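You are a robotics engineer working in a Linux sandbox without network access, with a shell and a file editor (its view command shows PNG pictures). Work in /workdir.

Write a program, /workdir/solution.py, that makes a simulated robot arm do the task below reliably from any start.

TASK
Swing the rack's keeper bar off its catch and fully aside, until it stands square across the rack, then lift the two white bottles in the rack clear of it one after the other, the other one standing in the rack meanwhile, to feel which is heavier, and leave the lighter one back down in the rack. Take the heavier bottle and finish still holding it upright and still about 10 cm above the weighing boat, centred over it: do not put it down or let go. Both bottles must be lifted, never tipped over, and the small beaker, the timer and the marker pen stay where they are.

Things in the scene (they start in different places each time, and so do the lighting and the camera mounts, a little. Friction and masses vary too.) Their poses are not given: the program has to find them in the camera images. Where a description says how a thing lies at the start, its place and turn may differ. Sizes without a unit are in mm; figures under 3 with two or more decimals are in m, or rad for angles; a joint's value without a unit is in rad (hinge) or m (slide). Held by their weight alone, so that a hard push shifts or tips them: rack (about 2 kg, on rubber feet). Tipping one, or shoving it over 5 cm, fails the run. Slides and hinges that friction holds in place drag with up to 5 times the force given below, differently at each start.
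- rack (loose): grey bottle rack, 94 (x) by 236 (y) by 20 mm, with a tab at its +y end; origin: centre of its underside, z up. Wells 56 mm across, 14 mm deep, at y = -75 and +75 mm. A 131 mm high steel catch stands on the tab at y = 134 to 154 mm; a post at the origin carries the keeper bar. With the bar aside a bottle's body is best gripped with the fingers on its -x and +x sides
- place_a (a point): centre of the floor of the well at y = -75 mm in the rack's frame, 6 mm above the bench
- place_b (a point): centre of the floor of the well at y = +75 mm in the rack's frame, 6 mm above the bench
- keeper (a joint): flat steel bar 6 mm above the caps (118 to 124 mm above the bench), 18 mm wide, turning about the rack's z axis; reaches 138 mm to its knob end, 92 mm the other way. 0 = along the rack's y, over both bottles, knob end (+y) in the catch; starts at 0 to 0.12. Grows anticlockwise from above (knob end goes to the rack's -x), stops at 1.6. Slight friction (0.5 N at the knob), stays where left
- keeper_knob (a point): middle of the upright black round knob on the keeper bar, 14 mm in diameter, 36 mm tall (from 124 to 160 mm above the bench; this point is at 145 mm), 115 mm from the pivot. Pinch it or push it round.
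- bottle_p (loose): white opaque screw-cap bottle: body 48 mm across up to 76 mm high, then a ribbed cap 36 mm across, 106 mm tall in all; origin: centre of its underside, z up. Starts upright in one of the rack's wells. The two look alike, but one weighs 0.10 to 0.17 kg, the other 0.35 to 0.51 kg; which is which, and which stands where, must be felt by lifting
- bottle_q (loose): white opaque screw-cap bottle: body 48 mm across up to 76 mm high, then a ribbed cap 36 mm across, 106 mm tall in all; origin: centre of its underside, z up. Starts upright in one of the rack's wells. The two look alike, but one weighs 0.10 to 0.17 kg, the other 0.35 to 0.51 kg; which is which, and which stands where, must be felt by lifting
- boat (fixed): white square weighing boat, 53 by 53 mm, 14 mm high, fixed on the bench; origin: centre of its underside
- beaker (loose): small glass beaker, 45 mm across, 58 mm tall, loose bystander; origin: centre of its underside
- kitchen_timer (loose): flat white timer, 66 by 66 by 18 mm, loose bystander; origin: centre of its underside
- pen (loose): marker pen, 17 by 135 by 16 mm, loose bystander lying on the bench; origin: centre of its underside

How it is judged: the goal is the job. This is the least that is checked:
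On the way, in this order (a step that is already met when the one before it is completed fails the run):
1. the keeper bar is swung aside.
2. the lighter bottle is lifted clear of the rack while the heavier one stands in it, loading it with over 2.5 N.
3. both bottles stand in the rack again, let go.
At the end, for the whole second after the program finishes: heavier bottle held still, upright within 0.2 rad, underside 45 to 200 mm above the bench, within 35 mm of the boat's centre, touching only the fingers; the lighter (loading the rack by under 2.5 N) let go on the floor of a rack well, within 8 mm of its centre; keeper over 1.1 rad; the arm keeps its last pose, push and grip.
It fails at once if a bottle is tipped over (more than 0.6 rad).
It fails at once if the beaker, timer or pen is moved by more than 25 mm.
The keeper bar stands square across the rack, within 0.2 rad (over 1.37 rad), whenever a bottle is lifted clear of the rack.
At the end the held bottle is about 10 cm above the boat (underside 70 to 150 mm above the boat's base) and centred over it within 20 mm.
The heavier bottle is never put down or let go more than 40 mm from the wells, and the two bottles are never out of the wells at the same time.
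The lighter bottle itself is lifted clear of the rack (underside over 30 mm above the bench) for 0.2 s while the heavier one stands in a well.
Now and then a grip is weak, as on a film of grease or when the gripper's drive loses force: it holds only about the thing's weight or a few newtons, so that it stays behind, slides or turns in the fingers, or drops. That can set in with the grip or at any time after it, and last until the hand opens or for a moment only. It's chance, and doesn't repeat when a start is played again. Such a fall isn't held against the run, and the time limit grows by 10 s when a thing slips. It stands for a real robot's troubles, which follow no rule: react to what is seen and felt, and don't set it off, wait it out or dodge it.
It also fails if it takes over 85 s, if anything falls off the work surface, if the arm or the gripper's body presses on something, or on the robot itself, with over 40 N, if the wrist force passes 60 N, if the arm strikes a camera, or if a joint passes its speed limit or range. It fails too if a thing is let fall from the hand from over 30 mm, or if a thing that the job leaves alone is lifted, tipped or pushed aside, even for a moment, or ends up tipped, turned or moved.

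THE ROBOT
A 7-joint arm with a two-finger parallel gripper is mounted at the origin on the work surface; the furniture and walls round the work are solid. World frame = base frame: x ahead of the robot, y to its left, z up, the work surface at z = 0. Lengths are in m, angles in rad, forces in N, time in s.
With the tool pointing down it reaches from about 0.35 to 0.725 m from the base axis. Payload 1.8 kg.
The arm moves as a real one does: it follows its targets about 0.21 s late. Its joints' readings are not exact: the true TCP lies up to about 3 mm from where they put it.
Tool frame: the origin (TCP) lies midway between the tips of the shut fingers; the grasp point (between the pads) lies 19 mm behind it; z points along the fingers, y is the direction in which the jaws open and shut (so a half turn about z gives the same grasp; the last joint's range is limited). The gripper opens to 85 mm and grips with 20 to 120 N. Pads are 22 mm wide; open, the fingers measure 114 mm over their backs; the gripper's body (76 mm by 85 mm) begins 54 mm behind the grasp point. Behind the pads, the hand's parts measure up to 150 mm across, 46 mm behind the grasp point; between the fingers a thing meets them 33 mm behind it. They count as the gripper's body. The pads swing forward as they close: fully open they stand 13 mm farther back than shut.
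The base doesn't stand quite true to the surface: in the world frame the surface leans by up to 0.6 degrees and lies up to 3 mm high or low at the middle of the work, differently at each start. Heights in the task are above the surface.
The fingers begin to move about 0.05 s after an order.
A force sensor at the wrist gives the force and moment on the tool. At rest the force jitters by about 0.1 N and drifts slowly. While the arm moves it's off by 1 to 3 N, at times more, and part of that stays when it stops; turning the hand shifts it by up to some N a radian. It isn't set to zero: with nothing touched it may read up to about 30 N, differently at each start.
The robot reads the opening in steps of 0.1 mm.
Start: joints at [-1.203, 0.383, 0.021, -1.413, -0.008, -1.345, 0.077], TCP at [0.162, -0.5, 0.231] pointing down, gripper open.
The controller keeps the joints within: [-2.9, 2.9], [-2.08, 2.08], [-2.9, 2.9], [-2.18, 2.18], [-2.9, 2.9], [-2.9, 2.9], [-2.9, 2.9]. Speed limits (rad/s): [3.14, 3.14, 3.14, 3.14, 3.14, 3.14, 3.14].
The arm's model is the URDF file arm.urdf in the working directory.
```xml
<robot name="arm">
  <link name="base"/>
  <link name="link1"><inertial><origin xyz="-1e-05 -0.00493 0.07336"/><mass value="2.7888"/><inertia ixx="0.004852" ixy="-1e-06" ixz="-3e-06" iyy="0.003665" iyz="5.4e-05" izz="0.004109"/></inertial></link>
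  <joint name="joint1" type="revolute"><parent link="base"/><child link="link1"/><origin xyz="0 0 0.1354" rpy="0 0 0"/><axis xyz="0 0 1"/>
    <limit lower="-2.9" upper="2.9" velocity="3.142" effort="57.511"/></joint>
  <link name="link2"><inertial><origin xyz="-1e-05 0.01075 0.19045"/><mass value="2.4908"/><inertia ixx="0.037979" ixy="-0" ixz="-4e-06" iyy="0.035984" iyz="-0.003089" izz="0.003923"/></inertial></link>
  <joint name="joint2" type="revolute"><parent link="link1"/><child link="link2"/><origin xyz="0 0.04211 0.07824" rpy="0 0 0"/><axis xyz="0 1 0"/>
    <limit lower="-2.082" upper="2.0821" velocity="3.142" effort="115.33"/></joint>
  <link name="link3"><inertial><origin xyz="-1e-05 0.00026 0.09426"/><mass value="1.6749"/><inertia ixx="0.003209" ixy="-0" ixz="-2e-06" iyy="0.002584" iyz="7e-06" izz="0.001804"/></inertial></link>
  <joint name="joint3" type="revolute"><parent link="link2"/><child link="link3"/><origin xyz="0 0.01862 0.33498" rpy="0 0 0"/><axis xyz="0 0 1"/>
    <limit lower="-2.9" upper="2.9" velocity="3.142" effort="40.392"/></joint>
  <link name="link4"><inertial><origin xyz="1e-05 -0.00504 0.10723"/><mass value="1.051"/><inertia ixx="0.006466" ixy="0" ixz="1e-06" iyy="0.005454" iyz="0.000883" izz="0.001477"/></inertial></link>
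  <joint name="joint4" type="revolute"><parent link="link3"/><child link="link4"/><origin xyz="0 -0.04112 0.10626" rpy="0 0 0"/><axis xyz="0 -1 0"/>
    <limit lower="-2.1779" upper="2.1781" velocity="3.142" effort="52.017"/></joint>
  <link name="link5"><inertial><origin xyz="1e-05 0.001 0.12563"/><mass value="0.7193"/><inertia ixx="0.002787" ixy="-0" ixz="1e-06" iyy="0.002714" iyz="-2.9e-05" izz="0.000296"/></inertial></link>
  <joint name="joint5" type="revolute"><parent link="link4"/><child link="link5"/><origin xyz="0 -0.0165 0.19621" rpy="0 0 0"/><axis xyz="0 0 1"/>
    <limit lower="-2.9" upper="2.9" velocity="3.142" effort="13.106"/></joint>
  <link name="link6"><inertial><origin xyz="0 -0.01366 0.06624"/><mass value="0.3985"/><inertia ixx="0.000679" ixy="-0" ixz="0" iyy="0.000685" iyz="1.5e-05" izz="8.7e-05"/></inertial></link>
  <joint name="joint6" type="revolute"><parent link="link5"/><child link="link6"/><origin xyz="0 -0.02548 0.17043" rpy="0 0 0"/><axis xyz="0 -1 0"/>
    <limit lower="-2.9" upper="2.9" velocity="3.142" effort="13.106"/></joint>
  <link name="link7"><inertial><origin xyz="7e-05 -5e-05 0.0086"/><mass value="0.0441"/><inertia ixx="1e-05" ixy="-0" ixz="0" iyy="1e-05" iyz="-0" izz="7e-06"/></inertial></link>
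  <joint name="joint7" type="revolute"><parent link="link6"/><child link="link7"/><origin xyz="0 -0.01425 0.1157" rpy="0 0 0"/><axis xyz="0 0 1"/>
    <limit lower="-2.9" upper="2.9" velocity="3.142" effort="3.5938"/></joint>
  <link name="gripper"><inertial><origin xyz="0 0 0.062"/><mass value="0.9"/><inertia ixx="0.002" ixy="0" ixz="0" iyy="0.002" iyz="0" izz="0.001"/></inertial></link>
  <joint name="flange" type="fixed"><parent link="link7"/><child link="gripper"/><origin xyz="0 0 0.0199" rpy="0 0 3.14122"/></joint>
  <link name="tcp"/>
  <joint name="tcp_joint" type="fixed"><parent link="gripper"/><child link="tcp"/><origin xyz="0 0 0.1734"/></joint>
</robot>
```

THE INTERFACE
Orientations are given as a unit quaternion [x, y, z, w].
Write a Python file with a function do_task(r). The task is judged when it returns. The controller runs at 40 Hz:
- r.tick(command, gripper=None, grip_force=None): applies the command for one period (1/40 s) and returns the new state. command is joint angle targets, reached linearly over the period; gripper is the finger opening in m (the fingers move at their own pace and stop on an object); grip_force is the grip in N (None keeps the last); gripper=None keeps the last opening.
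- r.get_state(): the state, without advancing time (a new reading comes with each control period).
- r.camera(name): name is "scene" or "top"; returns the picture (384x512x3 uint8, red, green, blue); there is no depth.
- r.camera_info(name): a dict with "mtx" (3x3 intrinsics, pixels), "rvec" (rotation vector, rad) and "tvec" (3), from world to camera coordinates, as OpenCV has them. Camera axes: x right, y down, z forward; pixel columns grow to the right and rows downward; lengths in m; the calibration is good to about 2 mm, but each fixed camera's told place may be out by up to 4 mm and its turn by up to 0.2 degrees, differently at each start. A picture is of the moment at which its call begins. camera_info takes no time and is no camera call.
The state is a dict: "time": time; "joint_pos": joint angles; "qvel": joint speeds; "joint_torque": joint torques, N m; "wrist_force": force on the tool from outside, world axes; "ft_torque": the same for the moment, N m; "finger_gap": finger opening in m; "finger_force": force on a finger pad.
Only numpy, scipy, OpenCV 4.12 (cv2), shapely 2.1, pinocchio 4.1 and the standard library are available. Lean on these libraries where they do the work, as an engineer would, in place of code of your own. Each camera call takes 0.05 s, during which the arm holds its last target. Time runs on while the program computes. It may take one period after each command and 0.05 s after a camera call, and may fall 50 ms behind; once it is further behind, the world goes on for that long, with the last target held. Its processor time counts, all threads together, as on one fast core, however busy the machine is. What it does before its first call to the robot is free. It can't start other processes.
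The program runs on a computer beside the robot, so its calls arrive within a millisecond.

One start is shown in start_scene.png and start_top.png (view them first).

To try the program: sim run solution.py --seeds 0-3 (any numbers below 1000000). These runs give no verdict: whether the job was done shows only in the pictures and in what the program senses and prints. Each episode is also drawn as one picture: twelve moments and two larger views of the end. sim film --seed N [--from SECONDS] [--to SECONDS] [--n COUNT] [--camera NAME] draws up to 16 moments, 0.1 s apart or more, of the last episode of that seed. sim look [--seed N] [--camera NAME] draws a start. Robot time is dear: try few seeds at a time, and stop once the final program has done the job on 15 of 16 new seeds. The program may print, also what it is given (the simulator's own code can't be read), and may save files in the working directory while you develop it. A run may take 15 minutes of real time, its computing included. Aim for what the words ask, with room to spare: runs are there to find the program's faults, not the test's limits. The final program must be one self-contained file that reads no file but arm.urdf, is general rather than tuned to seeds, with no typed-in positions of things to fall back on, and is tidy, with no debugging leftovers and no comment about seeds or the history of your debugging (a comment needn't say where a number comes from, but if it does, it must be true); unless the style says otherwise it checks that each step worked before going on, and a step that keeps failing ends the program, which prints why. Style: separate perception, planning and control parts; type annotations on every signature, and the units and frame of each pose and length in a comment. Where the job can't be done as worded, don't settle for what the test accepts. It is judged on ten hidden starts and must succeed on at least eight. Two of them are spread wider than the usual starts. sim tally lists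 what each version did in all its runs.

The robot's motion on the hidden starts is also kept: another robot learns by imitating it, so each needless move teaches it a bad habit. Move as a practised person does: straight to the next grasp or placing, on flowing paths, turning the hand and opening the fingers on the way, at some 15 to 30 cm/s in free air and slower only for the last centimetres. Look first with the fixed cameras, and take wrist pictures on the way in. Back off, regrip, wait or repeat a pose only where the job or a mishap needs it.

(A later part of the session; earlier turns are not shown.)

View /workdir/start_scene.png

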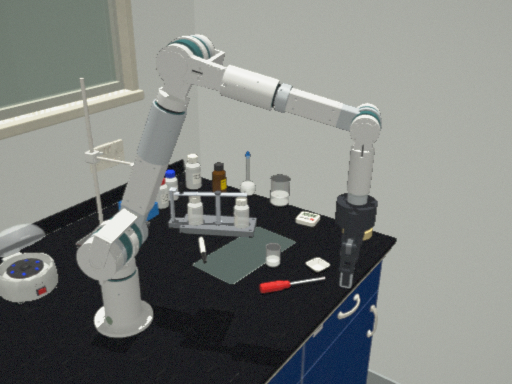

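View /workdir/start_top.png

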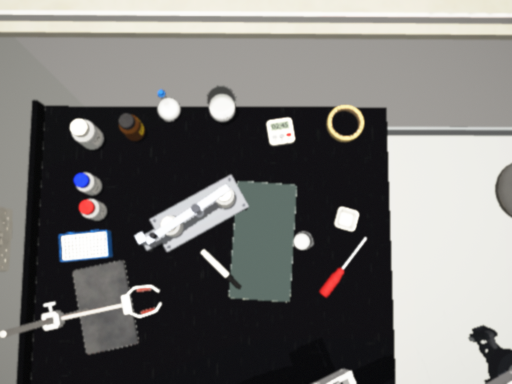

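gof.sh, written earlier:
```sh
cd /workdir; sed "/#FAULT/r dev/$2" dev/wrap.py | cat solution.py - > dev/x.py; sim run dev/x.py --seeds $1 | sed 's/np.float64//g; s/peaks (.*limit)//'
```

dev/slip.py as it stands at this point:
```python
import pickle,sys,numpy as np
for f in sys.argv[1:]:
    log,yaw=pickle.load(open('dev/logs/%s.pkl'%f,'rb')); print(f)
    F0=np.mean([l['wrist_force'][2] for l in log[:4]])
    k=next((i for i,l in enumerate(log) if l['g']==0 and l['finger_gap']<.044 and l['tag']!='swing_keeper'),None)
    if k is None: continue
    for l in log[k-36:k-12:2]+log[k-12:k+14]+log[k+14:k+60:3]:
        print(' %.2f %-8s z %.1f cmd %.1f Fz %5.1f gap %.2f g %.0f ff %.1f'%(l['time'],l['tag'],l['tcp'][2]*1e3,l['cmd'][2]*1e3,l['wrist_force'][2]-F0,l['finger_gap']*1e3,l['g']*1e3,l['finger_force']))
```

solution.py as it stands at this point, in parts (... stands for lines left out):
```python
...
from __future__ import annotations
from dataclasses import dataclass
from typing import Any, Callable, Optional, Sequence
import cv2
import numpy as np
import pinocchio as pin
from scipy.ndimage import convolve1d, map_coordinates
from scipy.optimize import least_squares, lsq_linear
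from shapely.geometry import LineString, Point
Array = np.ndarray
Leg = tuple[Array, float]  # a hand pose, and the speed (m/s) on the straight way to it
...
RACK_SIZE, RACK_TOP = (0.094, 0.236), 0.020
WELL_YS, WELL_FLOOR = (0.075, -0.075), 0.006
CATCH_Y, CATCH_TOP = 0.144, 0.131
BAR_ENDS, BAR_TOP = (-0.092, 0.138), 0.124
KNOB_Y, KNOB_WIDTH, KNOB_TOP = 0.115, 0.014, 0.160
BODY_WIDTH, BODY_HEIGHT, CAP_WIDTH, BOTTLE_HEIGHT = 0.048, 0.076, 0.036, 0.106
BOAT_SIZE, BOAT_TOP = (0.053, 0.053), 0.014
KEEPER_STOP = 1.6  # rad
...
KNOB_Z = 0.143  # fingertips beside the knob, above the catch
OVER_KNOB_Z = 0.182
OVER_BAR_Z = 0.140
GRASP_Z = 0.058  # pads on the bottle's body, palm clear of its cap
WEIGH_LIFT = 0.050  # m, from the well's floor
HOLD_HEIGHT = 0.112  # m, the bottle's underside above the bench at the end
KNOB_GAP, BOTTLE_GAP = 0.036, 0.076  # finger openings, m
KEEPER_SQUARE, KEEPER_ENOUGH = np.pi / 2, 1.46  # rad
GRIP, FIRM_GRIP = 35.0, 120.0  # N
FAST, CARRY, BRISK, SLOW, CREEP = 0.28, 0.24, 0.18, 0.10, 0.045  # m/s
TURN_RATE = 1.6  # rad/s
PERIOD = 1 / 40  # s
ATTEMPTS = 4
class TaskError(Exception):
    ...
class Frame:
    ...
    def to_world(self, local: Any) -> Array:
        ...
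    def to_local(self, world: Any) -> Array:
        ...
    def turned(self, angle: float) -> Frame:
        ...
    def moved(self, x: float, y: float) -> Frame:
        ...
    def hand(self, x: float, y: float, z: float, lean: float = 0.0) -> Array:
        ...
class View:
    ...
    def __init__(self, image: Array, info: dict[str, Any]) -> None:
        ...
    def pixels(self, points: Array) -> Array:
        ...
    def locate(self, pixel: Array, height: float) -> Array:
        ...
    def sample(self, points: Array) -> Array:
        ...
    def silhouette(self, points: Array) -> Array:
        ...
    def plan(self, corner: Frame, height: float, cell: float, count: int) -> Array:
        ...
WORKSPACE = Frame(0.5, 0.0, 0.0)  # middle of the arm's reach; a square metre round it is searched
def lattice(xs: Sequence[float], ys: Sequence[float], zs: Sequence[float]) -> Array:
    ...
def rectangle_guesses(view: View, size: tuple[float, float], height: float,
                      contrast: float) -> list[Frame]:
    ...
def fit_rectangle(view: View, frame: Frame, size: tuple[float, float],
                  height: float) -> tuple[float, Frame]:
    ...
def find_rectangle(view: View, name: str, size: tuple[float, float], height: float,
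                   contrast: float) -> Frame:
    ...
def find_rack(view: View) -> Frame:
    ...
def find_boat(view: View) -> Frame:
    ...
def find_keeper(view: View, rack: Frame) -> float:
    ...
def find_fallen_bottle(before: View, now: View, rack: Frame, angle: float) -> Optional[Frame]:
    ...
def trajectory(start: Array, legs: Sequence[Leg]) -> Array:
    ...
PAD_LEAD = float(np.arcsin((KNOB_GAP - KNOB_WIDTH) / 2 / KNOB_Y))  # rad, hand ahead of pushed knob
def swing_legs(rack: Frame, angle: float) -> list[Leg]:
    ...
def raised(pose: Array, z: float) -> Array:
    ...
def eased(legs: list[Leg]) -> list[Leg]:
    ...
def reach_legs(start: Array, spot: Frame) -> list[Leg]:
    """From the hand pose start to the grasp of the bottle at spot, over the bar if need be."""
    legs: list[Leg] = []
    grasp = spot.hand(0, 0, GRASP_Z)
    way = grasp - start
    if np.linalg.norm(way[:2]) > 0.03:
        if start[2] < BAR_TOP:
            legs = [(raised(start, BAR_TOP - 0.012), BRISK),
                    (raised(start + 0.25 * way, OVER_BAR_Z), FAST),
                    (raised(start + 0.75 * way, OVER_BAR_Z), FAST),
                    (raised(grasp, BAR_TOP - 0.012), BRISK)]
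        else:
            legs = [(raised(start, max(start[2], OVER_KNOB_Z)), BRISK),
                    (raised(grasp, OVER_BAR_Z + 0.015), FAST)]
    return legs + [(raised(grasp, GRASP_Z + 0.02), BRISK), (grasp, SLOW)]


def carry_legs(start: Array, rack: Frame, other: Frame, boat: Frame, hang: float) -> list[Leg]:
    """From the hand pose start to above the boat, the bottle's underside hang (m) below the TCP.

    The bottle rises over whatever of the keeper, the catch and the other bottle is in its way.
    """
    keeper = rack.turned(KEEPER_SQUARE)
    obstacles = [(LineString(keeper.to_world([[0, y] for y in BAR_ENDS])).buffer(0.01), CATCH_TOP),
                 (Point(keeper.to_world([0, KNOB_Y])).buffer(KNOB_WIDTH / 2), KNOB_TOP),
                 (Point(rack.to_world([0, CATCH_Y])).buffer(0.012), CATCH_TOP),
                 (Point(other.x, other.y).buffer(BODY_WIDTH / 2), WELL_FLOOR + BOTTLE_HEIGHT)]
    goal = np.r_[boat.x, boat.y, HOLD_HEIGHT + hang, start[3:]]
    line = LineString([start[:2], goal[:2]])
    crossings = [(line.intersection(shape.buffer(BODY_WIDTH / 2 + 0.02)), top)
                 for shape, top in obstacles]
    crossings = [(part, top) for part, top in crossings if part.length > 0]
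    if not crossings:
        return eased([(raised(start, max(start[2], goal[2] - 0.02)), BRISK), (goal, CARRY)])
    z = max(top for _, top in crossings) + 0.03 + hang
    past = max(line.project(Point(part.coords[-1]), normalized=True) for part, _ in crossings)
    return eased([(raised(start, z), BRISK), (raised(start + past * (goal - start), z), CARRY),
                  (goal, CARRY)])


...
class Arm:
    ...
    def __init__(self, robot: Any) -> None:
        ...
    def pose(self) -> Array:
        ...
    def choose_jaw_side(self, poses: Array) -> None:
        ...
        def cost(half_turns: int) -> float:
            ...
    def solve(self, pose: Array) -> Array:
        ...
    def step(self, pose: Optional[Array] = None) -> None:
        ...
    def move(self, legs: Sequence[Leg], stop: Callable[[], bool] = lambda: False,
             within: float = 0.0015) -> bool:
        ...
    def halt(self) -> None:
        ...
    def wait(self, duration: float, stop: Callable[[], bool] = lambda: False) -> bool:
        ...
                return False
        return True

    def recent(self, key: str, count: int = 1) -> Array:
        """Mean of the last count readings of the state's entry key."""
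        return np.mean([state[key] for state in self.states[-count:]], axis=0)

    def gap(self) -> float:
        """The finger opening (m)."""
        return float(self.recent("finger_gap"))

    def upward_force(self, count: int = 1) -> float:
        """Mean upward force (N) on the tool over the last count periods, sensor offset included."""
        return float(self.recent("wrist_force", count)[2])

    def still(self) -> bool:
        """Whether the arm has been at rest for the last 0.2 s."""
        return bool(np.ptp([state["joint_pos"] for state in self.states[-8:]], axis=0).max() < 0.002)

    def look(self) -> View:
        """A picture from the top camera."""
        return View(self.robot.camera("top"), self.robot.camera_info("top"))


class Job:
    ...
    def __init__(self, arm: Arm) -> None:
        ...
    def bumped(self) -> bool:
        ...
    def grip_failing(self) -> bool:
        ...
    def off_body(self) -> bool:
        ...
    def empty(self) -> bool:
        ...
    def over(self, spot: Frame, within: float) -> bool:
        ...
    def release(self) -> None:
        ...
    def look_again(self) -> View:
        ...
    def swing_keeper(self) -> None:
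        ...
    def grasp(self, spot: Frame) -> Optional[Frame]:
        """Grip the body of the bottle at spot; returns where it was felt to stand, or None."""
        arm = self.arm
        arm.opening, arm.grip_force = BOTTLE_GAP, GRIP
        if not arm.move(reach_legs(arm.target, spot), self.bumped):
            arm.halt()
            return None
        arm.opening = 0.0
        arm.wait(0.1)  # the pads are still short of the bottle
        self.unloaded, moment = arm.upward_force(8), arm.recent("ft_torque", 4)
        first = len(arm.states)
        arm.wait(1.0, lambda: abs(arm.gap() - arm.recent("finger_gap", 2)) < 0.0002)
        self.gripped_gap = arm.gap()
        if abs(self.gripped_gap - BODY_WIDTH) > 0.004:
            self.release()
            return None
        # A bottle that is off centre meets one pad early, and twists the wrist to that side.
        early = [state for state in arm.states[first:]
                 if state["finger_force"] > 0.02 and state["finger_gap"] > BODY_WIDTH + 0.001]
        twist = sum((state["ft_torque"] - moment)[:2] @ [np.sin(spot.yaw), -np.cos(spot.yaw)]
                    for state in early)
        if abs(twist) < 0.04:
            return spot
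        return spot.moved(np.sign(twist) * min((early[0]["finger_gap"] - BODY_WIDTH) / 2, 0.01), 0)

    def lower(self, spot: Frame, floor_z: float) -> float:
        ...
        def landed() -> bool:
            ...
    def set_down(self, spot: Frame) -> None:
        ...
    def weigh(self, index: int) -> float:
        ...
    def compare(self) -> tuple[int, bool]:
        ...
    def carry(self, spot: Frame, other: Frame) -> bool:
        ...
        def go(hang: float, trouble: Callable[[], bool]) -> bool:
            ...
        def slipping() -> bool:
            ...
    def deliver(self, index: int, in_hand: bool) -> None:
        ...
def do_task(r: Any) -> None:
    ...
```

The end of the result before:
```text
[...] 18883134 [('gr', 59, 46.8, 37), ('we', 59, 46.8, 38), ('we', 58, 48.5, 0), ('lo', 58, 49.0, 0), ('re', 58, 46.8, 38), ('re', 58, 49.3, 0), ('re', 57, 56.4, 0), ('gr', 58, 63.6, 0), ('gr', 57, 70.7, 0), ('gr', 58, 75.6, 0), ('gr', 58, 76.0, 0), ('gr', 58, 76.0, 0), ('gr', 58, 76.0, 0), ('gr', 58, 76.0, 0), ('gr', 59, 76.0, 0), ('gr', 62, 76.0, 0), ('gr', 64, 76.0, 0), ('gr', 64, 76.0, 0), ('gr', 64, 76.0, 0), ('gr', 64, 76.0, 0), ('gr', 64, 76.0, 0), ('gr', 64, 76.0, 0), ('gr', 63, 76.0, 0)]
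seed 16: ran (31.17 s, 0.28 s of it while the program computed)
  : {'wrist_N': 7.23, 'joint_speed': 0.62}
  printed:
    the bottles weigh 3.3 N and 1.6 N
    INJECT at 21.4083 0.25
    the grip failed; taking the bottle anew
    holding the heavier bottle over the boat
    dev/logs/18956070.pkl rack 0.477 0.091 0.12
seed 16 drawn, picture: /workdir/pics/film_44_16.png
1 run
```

```bash
cd /workdir; python - <<'E'
s=open('solution.py').read()
def rep(a,b):
    global s
    assert s.count(a)==1,a
    s=s.replace(a,b)
a=s.index("    legs: list[Leg] = []\n    grasp"); b=s.index("def carry_legs")
s=s[:a]+'''    grasp = spot.hand(0, 0, GRASP_Z)
    way = grasp - start
    if np.linalg.norm(way[:2]) < 0.03:
        return [(grasp, SLOW)]
    if start[2] < BAR_TOP:
        legs = [(raised(start, BAR_TOP - 0.012), BRISK),
                (raised(start + 0.25 * way, OVER_BAR_Z), FAST),
                (raised(start + 0.75 * way, OVER_BAR_Z), FAST),
                (raised(grasp, BAR_TOP - 0.012), BRISK)]
    else:
        legs = [(raised(start, max(start[2], OVER_KNOB_Z)), BRISK),
                (raised(grasp, OVER_BAR_Z + 0.015), FAST)]
    return legs + [(raised(grasp, GRASP_Z + 0.02), BRISK), (grasp, SLOW)]


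'''+s[b:]
rep('''lambda: abs(arm.gap() - arm.recent("finger_gap", 2)) < 0.0002)''','''lambda: arm.spread("finger_gap", 3) < 0.0003)''')
rep('''    def still(self) -> bool:
        """Whether the arm has been at rest for the last 0.2 s."""
        return bool(np.ptp([state["joint_pos"] for state in self.states[-8:]], axis=0).max() < 0.002)
''','''    def still(self) -> bool:
        """Whether the arm has been at rest for the last 0.2 s."""
        return self.spread("joint_pos", 8) < 0.002
''')
rep('''    def gap(self)''','''    def spread(self, key: str, count: int) -> float:
        """Largest change within the last count readings of the state's entry key."""
        return float(np.max(np.ptp([state[key] for state in self.states[-count:]], axis=0)))

    def gap(self)''')
open('solution.py','w').write(s)
E
cat > dev/kin.py <<'E'
import sys; sys.path.insert(0,'.')
import numpy as np, solution as S
class R:
    def get_state(s): return {'joint_pos':np.array([-1.203,0.383,0.021,-1.413,-0.008,-1.345,0.077])}
    def tick(s,q,g,f): return {'joint_pos':q}
rng=np.random.default_rng(0); n=0
while n<70:
    k=S.Frame(rng.uniform(.42,.68),rng.uniform(-.15,.25),rng.uniform(-1.4,1.4)); b=S.Frame(rng.uniform(.36,.7),rng.uniform(-.38,-.1),0)
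    rr=np.linalg.norm(np.vstack([k.to_world([[0,.115],[-.115,0],[0,.075],[0,-.075]]),[b.x,b.y]]),axis=1)
    if rr.max()>.745 or rr.min()<.31 or np.hypot(b.x-k.x,b.y-k.y)<.16: continue
    n+=1; a=S.Arm(R()); w=[k.moved(0,y) for y in S.WELL_YS]
    a.choose_jaw_side(np.array([p for p,_ in S.swing_legs(k,.05)]+[x.hand(0,0,.058) for x in w])); E=[]
    def m():
        p=a.pose(); z=a.data.oMf[a.tcp].rotation[:,2]; E.append([np.linalg.norm((p-a.target)[:3])*1e3,abs(p[3]-a.target[3]),abs(np.arccos(min(1,-z[2]))-abs(a.target[4]))]); return False
    a.move(S.swing_legs(k,.05),m)
    for i in (0,1,0): a.move(S.reach_legs(a.target,w[i]),m)
    a.move(S.carry_legs(a.target,k,w[1],b,.052),m)
    q=np.array([s['joint_pos'] for s in a.states]); e=np.max(E,0)
    if e[0]>.5 or e[1]>.01 or e[2]>.01: print(np.round([k.x,k.y,k.yaw],2),np.round(rr,2),np.round(e,3),'q7',np.round([q[:,6].min(),q[:,6].max()],2),'v',np.abs(np.diff(q,axis=0)).max().round(3)*40)
print('done',n)
E
python dev/kin.py
cat > dev/fault_end.py <<'E'
_d2=_do
def _do(R):
    _d2(R); R.camera('scene'); R.camera('top'); j=R.job; print('boat',j.boat.x,j.boat.y,'tcp',R.arm.pose()[:3].round(4))
E
sh dev/gof.sh 30-33 fault_end.py
```

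```text
[ 0.42 -0.   -1.18] [0.53 0.39 0.49 0.35 0.66] [0.304 0.    0.035] q7 [-2.    0.08] v 1.7199999999999998
done 70
seed 30: ran (18.71 s, 0.31 s of it while the program computed)
  : {'wrist_N': 7.83, 'joint_speed': 0.61}
  printed:
    the bottles weigh 1.7 N and 3.3 N
    holding the heavier bottle over the boat
    boat 0.6371112040916648 -0.32143695427886754 tcp [ 0.6373 -0.321   0.1643]
    dev/logs/19048069.pkl rack 0.486 -0.047 -0.38
seed 31: ran (23.67 s, 0.17 s of it while the program computed)
  : {'wrist_N': 7.31, 'joint_speed': 0.57}
  printed:
    the bottles weigh 4.8 N and 1.6 N
    holding the heavier bottle over the boat
    boat 0.4709098031543746 -0.3048376170713422 tcp [ 0.4711 -0.3042  0.164 ]
    dev/logs/19050714.pkl rack 0.542 -0.025 -0.13
seed 32: ran (18.83 s, 0.16 s of it while the program computed)
  : {'wrist_N': 5.77, 'joint_speed': 0.57}
  printed:
    the bottles weigh 1.5 N and 3.9 N
    holding the heavier bottle over the boat
    boat 0.5818434000824413 -0.2889014429357345 tcp [ 0.5825 -0.2872  0.164 ]
    dev/logs/19052658.pkl rack 0.599 0.082 0.27
seed 33: ran (23.87 s, 0.17 s of it while the program computed)
  : {'wrist_N': 7.33, 'joint_speed': 0.56}
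  printed:
    the bottles weigh 4.7 N and 1.5 N
    holding the heavier bottle over the boat
    boat 0.5817741977413912 -0.27506502746290906 tcp [ 0.5817 -0.2745  0.1642]
    dev/logs/19051975.pkl rack 0.628 0.115 0.17
seed 30 drawn, picture: /workdir/pics/film_48_30.png
seed 31 drawn, picture: /workdir/pics/film_48_31.png
seed 32 drawn, picture: /workdir/pics/film_48_32.png
seed 33 drawn, picture: /workdir/pics/film_48_33.png
4 run
```

```bash
cd /workdir; python - <<'E'
import pickle,cv2,numpy as np,solution as S
ims=[]
for f in '19048069 19050714 19052658 19051975'.split():
    p=pickle.load(open('dev/logs/%s.pklp'%f,'rb')); v0,sc,v1=(S.View(*x[1:]) for x in p); k=S.find_rack(v0); b=S.find_boat(v0)
    print('keeper',S.find_keeper(v1,k))
    im=cv2.resize(p[1][1][:,:,::-1],None,fx=5,fy=5,interpolation=cv2.INTER_CUBIC); t=np.linspace(0,6.29,40)
    for r,z in((.024,.112),(.024,.188),(.026,.014)): cv2.polylines(im,[np.int32((sc.pixels(np.c_[b.x+r*np.cos(t),b.y+r*np.sin(t),0*t+z])+.5)*5)],1,(0,0,255))
    c=np.int32(sc.pixels(np.array([b.x,b.y,.13]))*5); ims.append(im[c[1]-300:c[1]+280,c[0]-200:c[0]+200])
    log,_=pickle.load(open('dev/logs/%s.pkl'%f,'rb')); P=np.array([l['tcp'][:3] for l in log[-6:]]); print(' end speed mm/s',np.round(np.linalg.norm(np.diff(P,axis=0),axis=1)*4e4))
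cv2.imwrite('pics/a.png',np.hstack(ims))
E
sed -n '/^# -* planning/,$p' solution.py; awk 'length>100' solution.py
```

View /workdir/pics/a.png

```text
keeper 1.6
 end speed mm/s [6. 4. 3. 3. 4.]
keeper 1.57
 end speed mm/s [5. 5. 3. 5. 8.]
keeper 1.53
 end speed mm/s [4. 6. 9. 6. 2.]
keeper 1.58
 end speed mm/s [5. 3. 6. 7. 9.]
# ------------------------------------------------------------------------------- planning

def trajectory(start: Array, legs: Sequence[Leg]) -> Array:
    """Hand poses, one a period, along the legs, with corners, start and stop rounded off."""
    poses = np.array([start] + [pose for pose, _ in legs])
    steps = np.diff(poses, axis=0)
    durations = np.maximum(np.linalg.norm(steps[:, :3], axis=1) / [speed for _, speed in legs],
                           np.abs(steps[:, 3:]).max(axis=1) / TURN_RATE)
    knots = np.r_[0, np.cumsum(durations + 1e-6)]
    half = 8  # periods over which a change of velocity is spread to either side
    times = np.arange(1 - half, knots[-1] / PERIOD + half) * PERIOD
    straight = np.column_stack([np.interp(times, knots, column) for column in poses.T])
    window = np.hanning(2 * half + 1)
    return convolve1d(straight, window / window.sum(), axis=0, mode="nearest")


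PAD_LEAD = float(np.arcsin((KNOB_GAP - KNOB_WIDTH) / 2 / KNOB_Y))  # rad, hand ahead of pushed knob


def swing_legs(rack: Frame, angle: float) -> list[Leg]:
    """Down round the knob, which stands at angle (rad), and on to push it round with one pad."""
    # Close to the base the hand leans in over the pivot, which keeps the wrist farther out.
    distance = np.linalg.norm(rack.turned(KEEPER_SQUARE).to_world([0, KNOB_Y]))
    lean = np.interp(distance, [0.35, 0.45], [0.35, 0.0])
    end = KEEPER_SQUARE + PAD_LEAD + 0.04  # rad; the yielding arm trails its target by that much
    keeper = rack.turned(angle)
    legs = [(keeper.hand(0, KNOB_Y, OVER_KNOB_Z + 0.015), FAST),
            (keeper.hand(0, KNOB_Y, KNOB_TOP + 0.005), BRISK), (keeper.hand(0, KNOB_Y, KNOB_Z), SLOW)]
    for share in np.linspace(0, 1, 25)[1:]:
        turned = keeper.turned(share * (end - angle))
        speed = np.interp(share, [0.05, 0.25, 0.85, 1], [0.06, 0.15, 0.15, 0.08])
        legs.append((turned.hand(0, KNOB_Y, KNOB_Z, share * lean), speed))
    return legs


def raised(pose: Array, z: float) -> Array:
    """The hand pose with its TCP at height z (m, world frame)."""
    return np.r_[pose[:2], z, pose[3:]]


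def eased(legs: list[Leg]) -> list[Leg]:
    """The legs (two or more) with the last one slowing over its final centimetres."""
    (before, _), (goal, speed) = legs[-2:]
    length = np.linalg.norm((goal - before)[:3]) + 1e-9
    return legs[:-1] + [(goal + (before - goal) * min(left / length, 1), share * speed)
                        for left, share in ((0.04, 1), (0.018, 0.7), (0.005, 0.4), (0, 0.18))]


def reach_legs(start: Array, spot: Frame) -> list[Leg]:
    """From the hand pose start to the grasp of the bottle at spot, over the bar if need be."""
    grasp = spot.hand(0, 0, GRASP_Z)
    way = grasp - start
    if np.linalg.norm(way[:2]) < 0.03:
        return [(grasp, SLOW)]
    if start[2] < BAR_TOP:
        legs = [(raised(start, BAR_TOP - 0.012), BRISK),
                (raised(start + 0.25 * way, OVER_BAR_Z), FAST),
                (raised(start + 0.75 * way, OVER_BAR_Z), FAST),
                (raised(grasp, BAR_TOP - 0.012), BRISK)]
    else:
        legs = [(raised(start, max(start[2], OVER_KNOB_Z)), BRISK),
                (raised(grasp, OVER_BAR_Z + 0.015), FAST)]
    return legs + [(raised(grasp, GRASP_Z + 0.02), BRISK), (grasp, SLOW)]


def carry_legs(start: Array, rack: Frame, other: Frame, boat: Frame, hang: float) -> list[Leg]:
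    """From the hand pose start to above the boat, the bottle's underside hang (m) below the TCP.

    The bottle rises over whatever of the keeper, the catch and the other bottle is in its way.
    """
    keeper = rack.turned(KEEPER_SQUARE)
    obstacles = [(LineString(keeper.to_world([[0, y] for y in BAR_ENDS])).buffer(0.01), CATCH_TOP),
                 (Point(keeper.to_world([0, KNOB_Y])).buffer(KNOB_WIDTH / 2), KNOB_TOP),
                 (Point(rack.to_world([0, CATCH_Y])).buffer(0.012), CATCH_TOP),
                 (Point(other.x, other.y).buffer(BODY_WIDTH / 2), WELL_FLOOR + BOTTLE_HEIGHT)]
    goal = np.r_[boat.x, boat.y, HOLD_HEIGHT + hang, start[3:]]
    line = LineString([start[:2], goal[:2]])
    crossings = [(line.intersection(shape.buffer(BODY_WIDTH / 2 + 0.02)), top)
                 for shape, top in obstacles]
    crossings = [(part, top) for part, top in crossings if part.length > 0]
    if not crossings:
        return eased([(raised(start, max(start[2], goal[2] - 0.02)), BRISK), (goal, CARRY)])
    z = max(top for _, top in crossings) + 0.03 + hang
    past = max(line.project(Point(part.coords[-1]), normalized=True) for part, _ in crossings)
    return eased([(raised(start, z), BRISK), (raised(start + past * (goal - start), z), CARRY),
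                  (goal, CARRY)])


# -------------------------------------------------------------------------------- control

class Arm:
    """Drives the hand along Cartesian paths and reads its senses."""

    def __init__(self, robot: Any) -> None:
        self.model = pin.buildModelFromUrdf("arm.urdf")
        self.data = self.model.createData()
        self.tcp = self.model.getFrameId("tcp")
        self.robot = robot
        self.states = [robot.get_state()]
        self.joints = np.array(self.states[-1]["joint_pos"], dtype=float)  # last targets, rad
        self.upright = np.array([[0.0, 1, 0], [1, 0, 0], [0, 0, -1]])  # tool axes at yaw = 0
        self.target = np.zeros(5)  # hand pose last ordered
        self.target = self.pose()
        self.opening: Optional[float] = None  # m
        self.grip_force = GRIP  # N

    def pose(self) -> Array:
        """The hand pose by the joints' readings, its yaw within half a turn of the target's."""
        pin.framesForwardKinematics(self.model, self.data, np.asarray(self.states[-1]["joint_pos"]))
        placement = self.data.oMf[self.tcp]
        lean, _, yaw = pin.rpy.matrixToRpy(placement.rotation @ self.upright.T)
        yaw += 2 * np.pi * round((self.target[3] - yaw) / (2 * np.pi))
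        return np.r_[placement.translation, yaw, lean]

    def choose_jaw_side(self, poses: Array) -> None:
        """Of the two equal ways round for the jaws, take the nearer one that suits the last joint.

        poses (n, 5) are the hand poses to come; the target's yaw is restated to match them.
        """
        swing = np.arctan2(poses[:, 1], poses[:, 0]) - np.arctan2(self.target[1], self.target[0])

        def cost(half_turns: int) -> float:
            turn = poses[:, 3] - self.target[3] - half_turns * np.pi
            return abs(turn[0]) + 100 * max(np.abs(self.joints[6] + swing - turn).max() - 2.75, 0)

        half_turns = min(range(-3, 4), key=cost)
        self.upright = pin.rpy.rpyToMatrix(0, 0, half_turns * np.pi) @ self.upright
        self.target[3] += half_turns * np.pi

    def solve(self, pose: Array) -> Array:
        """Joint targets (rad) for the hand pose, within the joints' ranges and speeds."""
        rotation = pin.rpy.rpyToMatrix(pose[4], 0, pose[3]) @ self.upright
        stride = np.array([2.4, 2.4, 1e-6, 2.4, 2.4, 2.4, 2.4]) * PERIOD  # the elbow stays on top
        low = np.maximum(self.model.lowerPositionLimit + 0.04, self.joints - stride)
        high = np.minimum(self.model.upperPositionLimit - 0.04, self.joints + stride)
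        high[3] = min(high[3], -0.3)  # short of the stretched elbow
        weights = np.array([1, 1, 1, 0.05, 0.05, 0.05])  # at a limit the tilt gives way first
        joints = self.joints
        for _ in range(2):
            jacobian = pin.computeFrameJacobian(self.model, self.data, joints, self.tcp,
                                                pin.LOCAL_WORLD_ALIGNED)
            placement = pin.updateFramePlacement(self.model, self.data, self.tcp)
            error = np.r_[pose[:3] - placement.translation, pin.log3(rotation @ placement.rotation.T)]
            joints = joints + lsq_linear(weights[:, None] * jacobian, weights * error,
                                         (low - joints, high - joints), method="bvls").x
        return joints

    def step(self, pose: Optional[Array] = None) -> None:
        """One control period towards the hand pose, or holding the last one."""
        if pose is not None:
            self.target = pose
            self.joints = self.solve(pose)
        self.states.append(self.robot.tick(self.joints, self.opening, self.grip_force))

    def move(self, legs: Sequence[Leg], stop: Callable[[], bool] = lambda: False,
             within: float = 0.0015) -> bool:
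        """Go along the legs until the hand is within (m) of their end; False if stop cut it short."""
        for pose in trajectory(self.target, legs):
            self.step(pose)
            if stop():
                return False
        for _ in range(20):
            if np.linalg.norm((self.pose() - self.target)[:3]) < within:
                break
            self.step()
            if stop():
                return False
        return True

    def halt(self) -> None:
        """Stop where the hand is."""
        self.step(np.r_[self.pose()[:3], self.target[3:]])

    def wait(self, duration: float, stop: Callable[[], bool] = lambda: False) -> bool:
        """Hold the target for duration (s); False if stop cut it short."""
        for _ in range(round(duration / PERIOD)):
            self.step()
            if stop():
                return False
        return True

    def recent(self, key: str, count: int = 1) -> Array:
        """Mean of the last count readings of the state's entry key."""
        return np.mean([state[key] for state in self.states[-count:]], axis=0)

    def spread(self, key: str, count: int) -> float:
        """Largest change within the last count readings of the state's entry key."""
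        return float(np.max(np.ptp([state[key] for state in self.states[-count:]], axis=0)))

    def gap(self) -> float:
        """The finger opening (m)."""
        return float(self.recent("finger_gap"))

    def upward_force(self, count: int = 1) -> float:
        """Mean upward force (N) on the tool over the last count periods, sensor offset included."""
        return float(self.recent("wrist_force", count)[2])

    def still(self) -> bool:
        """Whether the arm has been at rest for the last 0.2 s."""
        return self.spread("joint_pos", 8) < 0.002

    def look(self) -> View:
        """A picture from the top camera."""
        return View(self.robot.camera("top"), self.robot.camera_info("top"))


class Job:
    """The steps of the task, each checked, and repeated if it did not work."""

    def __init__(self, arm: Arm) -> None:
        self.arm = arm
        self.first_view = arm.look()
        self.rack, self.boat = find_rack(self.first_view), find_boat(self.first_view)
        self.keeper_angle = find_keeper(self.first_view, self.rack)  # rad
        self.wells = [self.rack.moved(0, y) for y in WELL_YS]
        arm.choose_jaw_side(np.array([pose for pose, _ in swing_legs(self.rack, self.keeper_angle)]
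                                     + [well.hand(0, 0, GRASP_Z) for well in self.wells]))
        self.lookout = arm.target.copy()  # hand pose in which the arm hides nothing
        self.unloaded = arm.upward_force()  # N, the reading with an empty hand
        self.gripped_gap = BODY_WIDTH  # m, the opening just after the last grip

    def bumped(self) -> bool:
        """Whether the empty hand has come down on something."""
        return self.arm.upward_force(2) - self.unloaded > 10

    def grip_failing(self) -> bool:
        """Whether the pads have lost force, or their gap has changed as under a sliding bottle."""
        return bool(self.arm.recent("finger_force") < 0.75 * GRIP
                    or abs(self.arm.gap() - self.gripped_gap) > 0.0005)

    def off_body(self) -> bool:
        """Whether the bottle's body has left the pads."""
        return self.arm.gap() < BODY_WIDTH - 0.004

    def empty(self) -> bool:
        """Whether even the bottle's cap has left the pads."""
        return self.arm.gap() < CAP_WIDTH - 0.006

    def over(self, spot: Frame, within: float) -> bool:
        """Whether the hand is within (m) of the vertical through spot."""
        return bool(np.linalg.norm(self.arm.pose()[:2] - [spot.x, spot.y]) < within)

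    def release(self) -> None:
        """Open the fingers until they are clear of a bottle."""
        self.arm.opening = BOTTLE_GAP
        self.arm.wait(0.8, lambda: self.arm.gap() > BODY_WIDTH + 0.008)

    def look_again(self) -> View:
        """Take the hand up and out of the camera's way, and find the rack and keeper anew."""
        arm = self.arm
        arm.halt()
        arm.move([(raised(arm.target, self.lookout[2]), BRISK), (self.lookout, FAST)], within=0.01)
        view = arm.look()
        seen = find_rack(view)
        self.rack = seen.turned(2 * np.pi * round((self.rack.yaw - seen.yaw) / (2 * np.pi)))
        self.keeper_angle = find_keeper(view, self.rack)
        self.wells = [self.rack.moved(0, y) for y in WELL_YS]
        return view

    def swing_keeper(self) -> None:
        """Push the knob round until the bar stands square across the rack."""
        arm = self.arm
        arm.opening = KNOB_GAP
        for _ in range(ATTEMPTS):
            if arm.move(swing_legs(self.rack, self.keeper_angle), self.bumped, within=0.004):
                x, y = self.rack.to_local(arm.pose()[:2])
                still_pushing = arm.recent("finger_force", 16) > 0.08
                if still_pushing and np.arctan2(-x, y) - PAD_LEAD > KEEPER_ENOUGH:
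                    return
            print("the keeper was not felt to come all the way round; looking at it")
            self.look_again()
            if self.keeper_angle > KEEPER_ENOUGH:
                return
        raise TaskError("the keeper bar does not swing aside")

    def grasp(self, spot: Frame) -> Optional[Frame]:
        """Grip the body of the bottle at spot; returns where it was felt to stand, or None."""
        arm = self.arm
        arm.opening, arm.grip_force = BOTTLE_GAP, GRIP
        if not arm.move(reach_legs(arm.target, spot), self.bumped):
            arm.halt()
            return None
        arm.opening = 0.0
        arm.wait(0.1)  # the pads are still short of the bottle
        self.unloaded, moment = arm.upward_force(8), arm.recent("ft_torque", 4)
        first = len(arm.states)
        arm.wait(1.0, lambda: arm.spread("finger_gap", 3) < 0.0003)
        self.gripped_gap = arm.gap()
        if abs(self.gripped_gap - BODY_WIDTH) > 0.004:
            self.release()
            return None
        # A bottle that is off centre meets one pad early, and twists the wrist to that side.
        early = [state for state in arm.states[first:]
                 if state["finger_force"] > 0.02 and state["finger_gap"] > BODY_WIDTH + 0.001]
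        twist = sum((state["ft_torque"] - moment)[:2] @ [np.sin(spot.yaw), -np.cos(spot.yaw)]
                    for state in early)
        if abs(twist) < 0.04:
            return spot
        return spot.moved(np.sign(twist) * min((early[0]["finger_gap"] - BODY_WIDTH) / 2, 0.01), 0)

    def lower(self, spot: Frame, floor_z: float) -> float:
        """Lower the bottle at spot until it lands or the TCP is at floor_z (m, world frame).

        Returns by how much (m) the hand stopped short of that height.
        """
        arm = self.arm

        def landed() -> bool:
            return arm.upward_force(2) - self.unloaded > 2.5 or arm.pose()[2] < floor_z + 0.0005

        arm.move([(spot.hand(0, 0, min(arm.target[2], floor_z + 0.028)), SLOW),
                  (spot.hand(0, 0, floor_z - 0.002), CREEP)], landed)
        arm.halt()
        return float(arm.target[2] - floor_z)

    def set_down(self, spot: Frame) -> None:
        """Stand the bottle at spot and let go; if it catches on a well's rim, feel for the well."""
        arm = self.arm
        shifts = [(0.0, 0.0)] + [(size * x, size * y) for size in (0.0035, 0.007)
                                 for x, y in ((1, 0), (-1, 0), (0, 1), (0, -1))]
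        for x, y in shifts:
            if x or y:
                clear_z = GRASP_Z + RACK_TOP - WELL_FLOOR + 0.004
                arm.move([(raised(arm.target, clear_z), SLOW), (spot.hand(x, y, clear_z), CREEP)])
            if (self.empty()
                    or self.lower(spot.moved(x, y), GRASP_Z + (0.02 if self.off_body() else 0)) < 0.009
                    or self.grip_failing()):
                self.release()
                return
        raise TaskError("the bottle does not go back into its well")

    def weigh(self, index: int) -> float:
        """Lift the bottle in the well index clear of the rack; returns its weight (N)."""
        arm = self.arm
        for _ in range(ATTEMPTS):
            felt = self.grasp(self.wells[index])
            if felt is None:
                print("the bottle was not where it was seen; looking again")
                self.look_again()
                continue
            shift = self.wells[index].to_local([felt.x, felt.y])
            self.wells = [well.moved(*shift) for well in self.wells]
            legs = [(felt.hand(0, 0, GRASP_Z + 0.015), SLOW),
                    (felt.hand(0, 0, GRASP_Z + WEIGH_LIFT), BRISK)]
            if arm.move(legs, self.grip_failing) and arm.wait(0.3, self.grip_failing):
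                return self.unloaded - arm.upward_force(14)
            print("the grip is failing; taking the bottle anew")
            arm.halt()
            self.set_down(felt)
        raise TaskError("the bottle cannot be lifted")

    def compare(self) -> tuple[int, bool]:
        """Weigh the bottles in turn; returns the heavier's well and whether it is in the hand."""
        weights: dict[int, float] = {}
        for index in (0, 1) * 2:
            weights[index] = self.weigh(index)
            known = len(weights) == 2 and abs(weights[0] - weights[1]) > 0.8
            heavier = max(weights, key=weights.__getitem__)
            if not known or heavier != index:
                self.set_down(self.wells[index])
            if known:
                print(f"the bottles weigh {weights[0]:.1f} N and {weights[1]:.1f} N")
                return heavier, heavier == index
        raise TaskError("the bottles feel equally heavy")

    def carry(self, spot: Frame, other: Frame) -> bool:
        """Bring the bottle from spot to rest over the boat, past the bottle at other.

        False if the grip failed while still over spot, or the bottle fell.
        """
        arm = self.arm

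        def go(hang: float, trouble: Callable[[], bool]) -> bool:
            if arm.move(carry_legs(arm.target, self.rack, other, self.boat, hang), trouble):
                arm.wait(1.0, lambda: trouble() or arm.still())
                return not trouble()
            return False

        def slipping() -> bool:
            if not self.grip_failing():
                return False
            if self.over(spot, 0.005):
                return True
            arm.grip_force = FIRM_GRIP
            return self.off_body()

        if go(GRASP_Z - WELL_FLOOR, slipping):
            return True
        arm.halt()
        if self.over(spot, 0.01) or not arm.wait(0.3, self.empty):
            return False
        print("the bottle slid, and is held by its cap")
        return go((BODY_HEIGHT + BOTTLE_HEIGHT) / 2, self.empty)

    def deliver(self, index: int, in_hand: bool) -> None:
        """Take the bottle of the well index, unless it is in the hand, and hold it over the boat."""
        arm = self.arm
        spot = self.wells[index]
        for _ in range(ATTEMPTS):
            felt = spot if in_hand else self.grasp(spot)
            in_hand = False
            if felt is not None:
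                if self.carry(felt, self.wells[1 - index]):
                    if self.unloaded - arm.upward_force(8) < 1.5:
                        raise TaskError("the bottle's weight is not felt over the boat")
                    return
                print("the grip failed; taking the bottle anew")
                spot = felt
                if self.over(spot, 0.01):
                    self.set_down(spot)
                    if arm.pose()[2] < BOTTLE_HEIGHT + 0.02:  # it went down between the fingers
                        continue
            by_well = self.over(self.wells[index], 0.06)
            self.release()
            view = self.look_again()
            fallen = find_fallen_bottle(self.first_view, view, self.rack, self.keeper_angle)
            if fallen is None and not by_well:
                raise TaskError("the bottle slipped out of the hand and is nowhere to be seen")
            spot = fallen or self.wells[index]
        raise TaskError("the bottle keeps slipping out of the hand")


def do_task(r: Any) -> None:
    """Do the task with the robot r, or print why it could not be done."""
    cv2.setNumThreads(1)
    try:
        job = Job(Arm(r))
        job.swing_keeper()
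        job.deliver(*job.compare())
        print("holding the heavier bottle over the boat")
    except TaskError as error:
        print(f"giving up: {error}")
            (keeper.hand(0, KNOB_Y, KNOB_TOP + 0.005), BRISK), (keeper.hand(0, KNOB_Y, KNOB_Z), SLOW)]
            error = np.r_[pose[:3] - placement.translation, pin.log3(rotation @ placement.rotation.T)]
        """Go along the legs until the hand is within (m) of their end; False if stop cut it short."""
                    or self.lower(spot.moved(x, y), GRASP_Z + (0.02 if self.off_body() else 0)) < 0.009
        """Take the bottle of the well index, unless it is in the hand, and hold it over the boat."""
```

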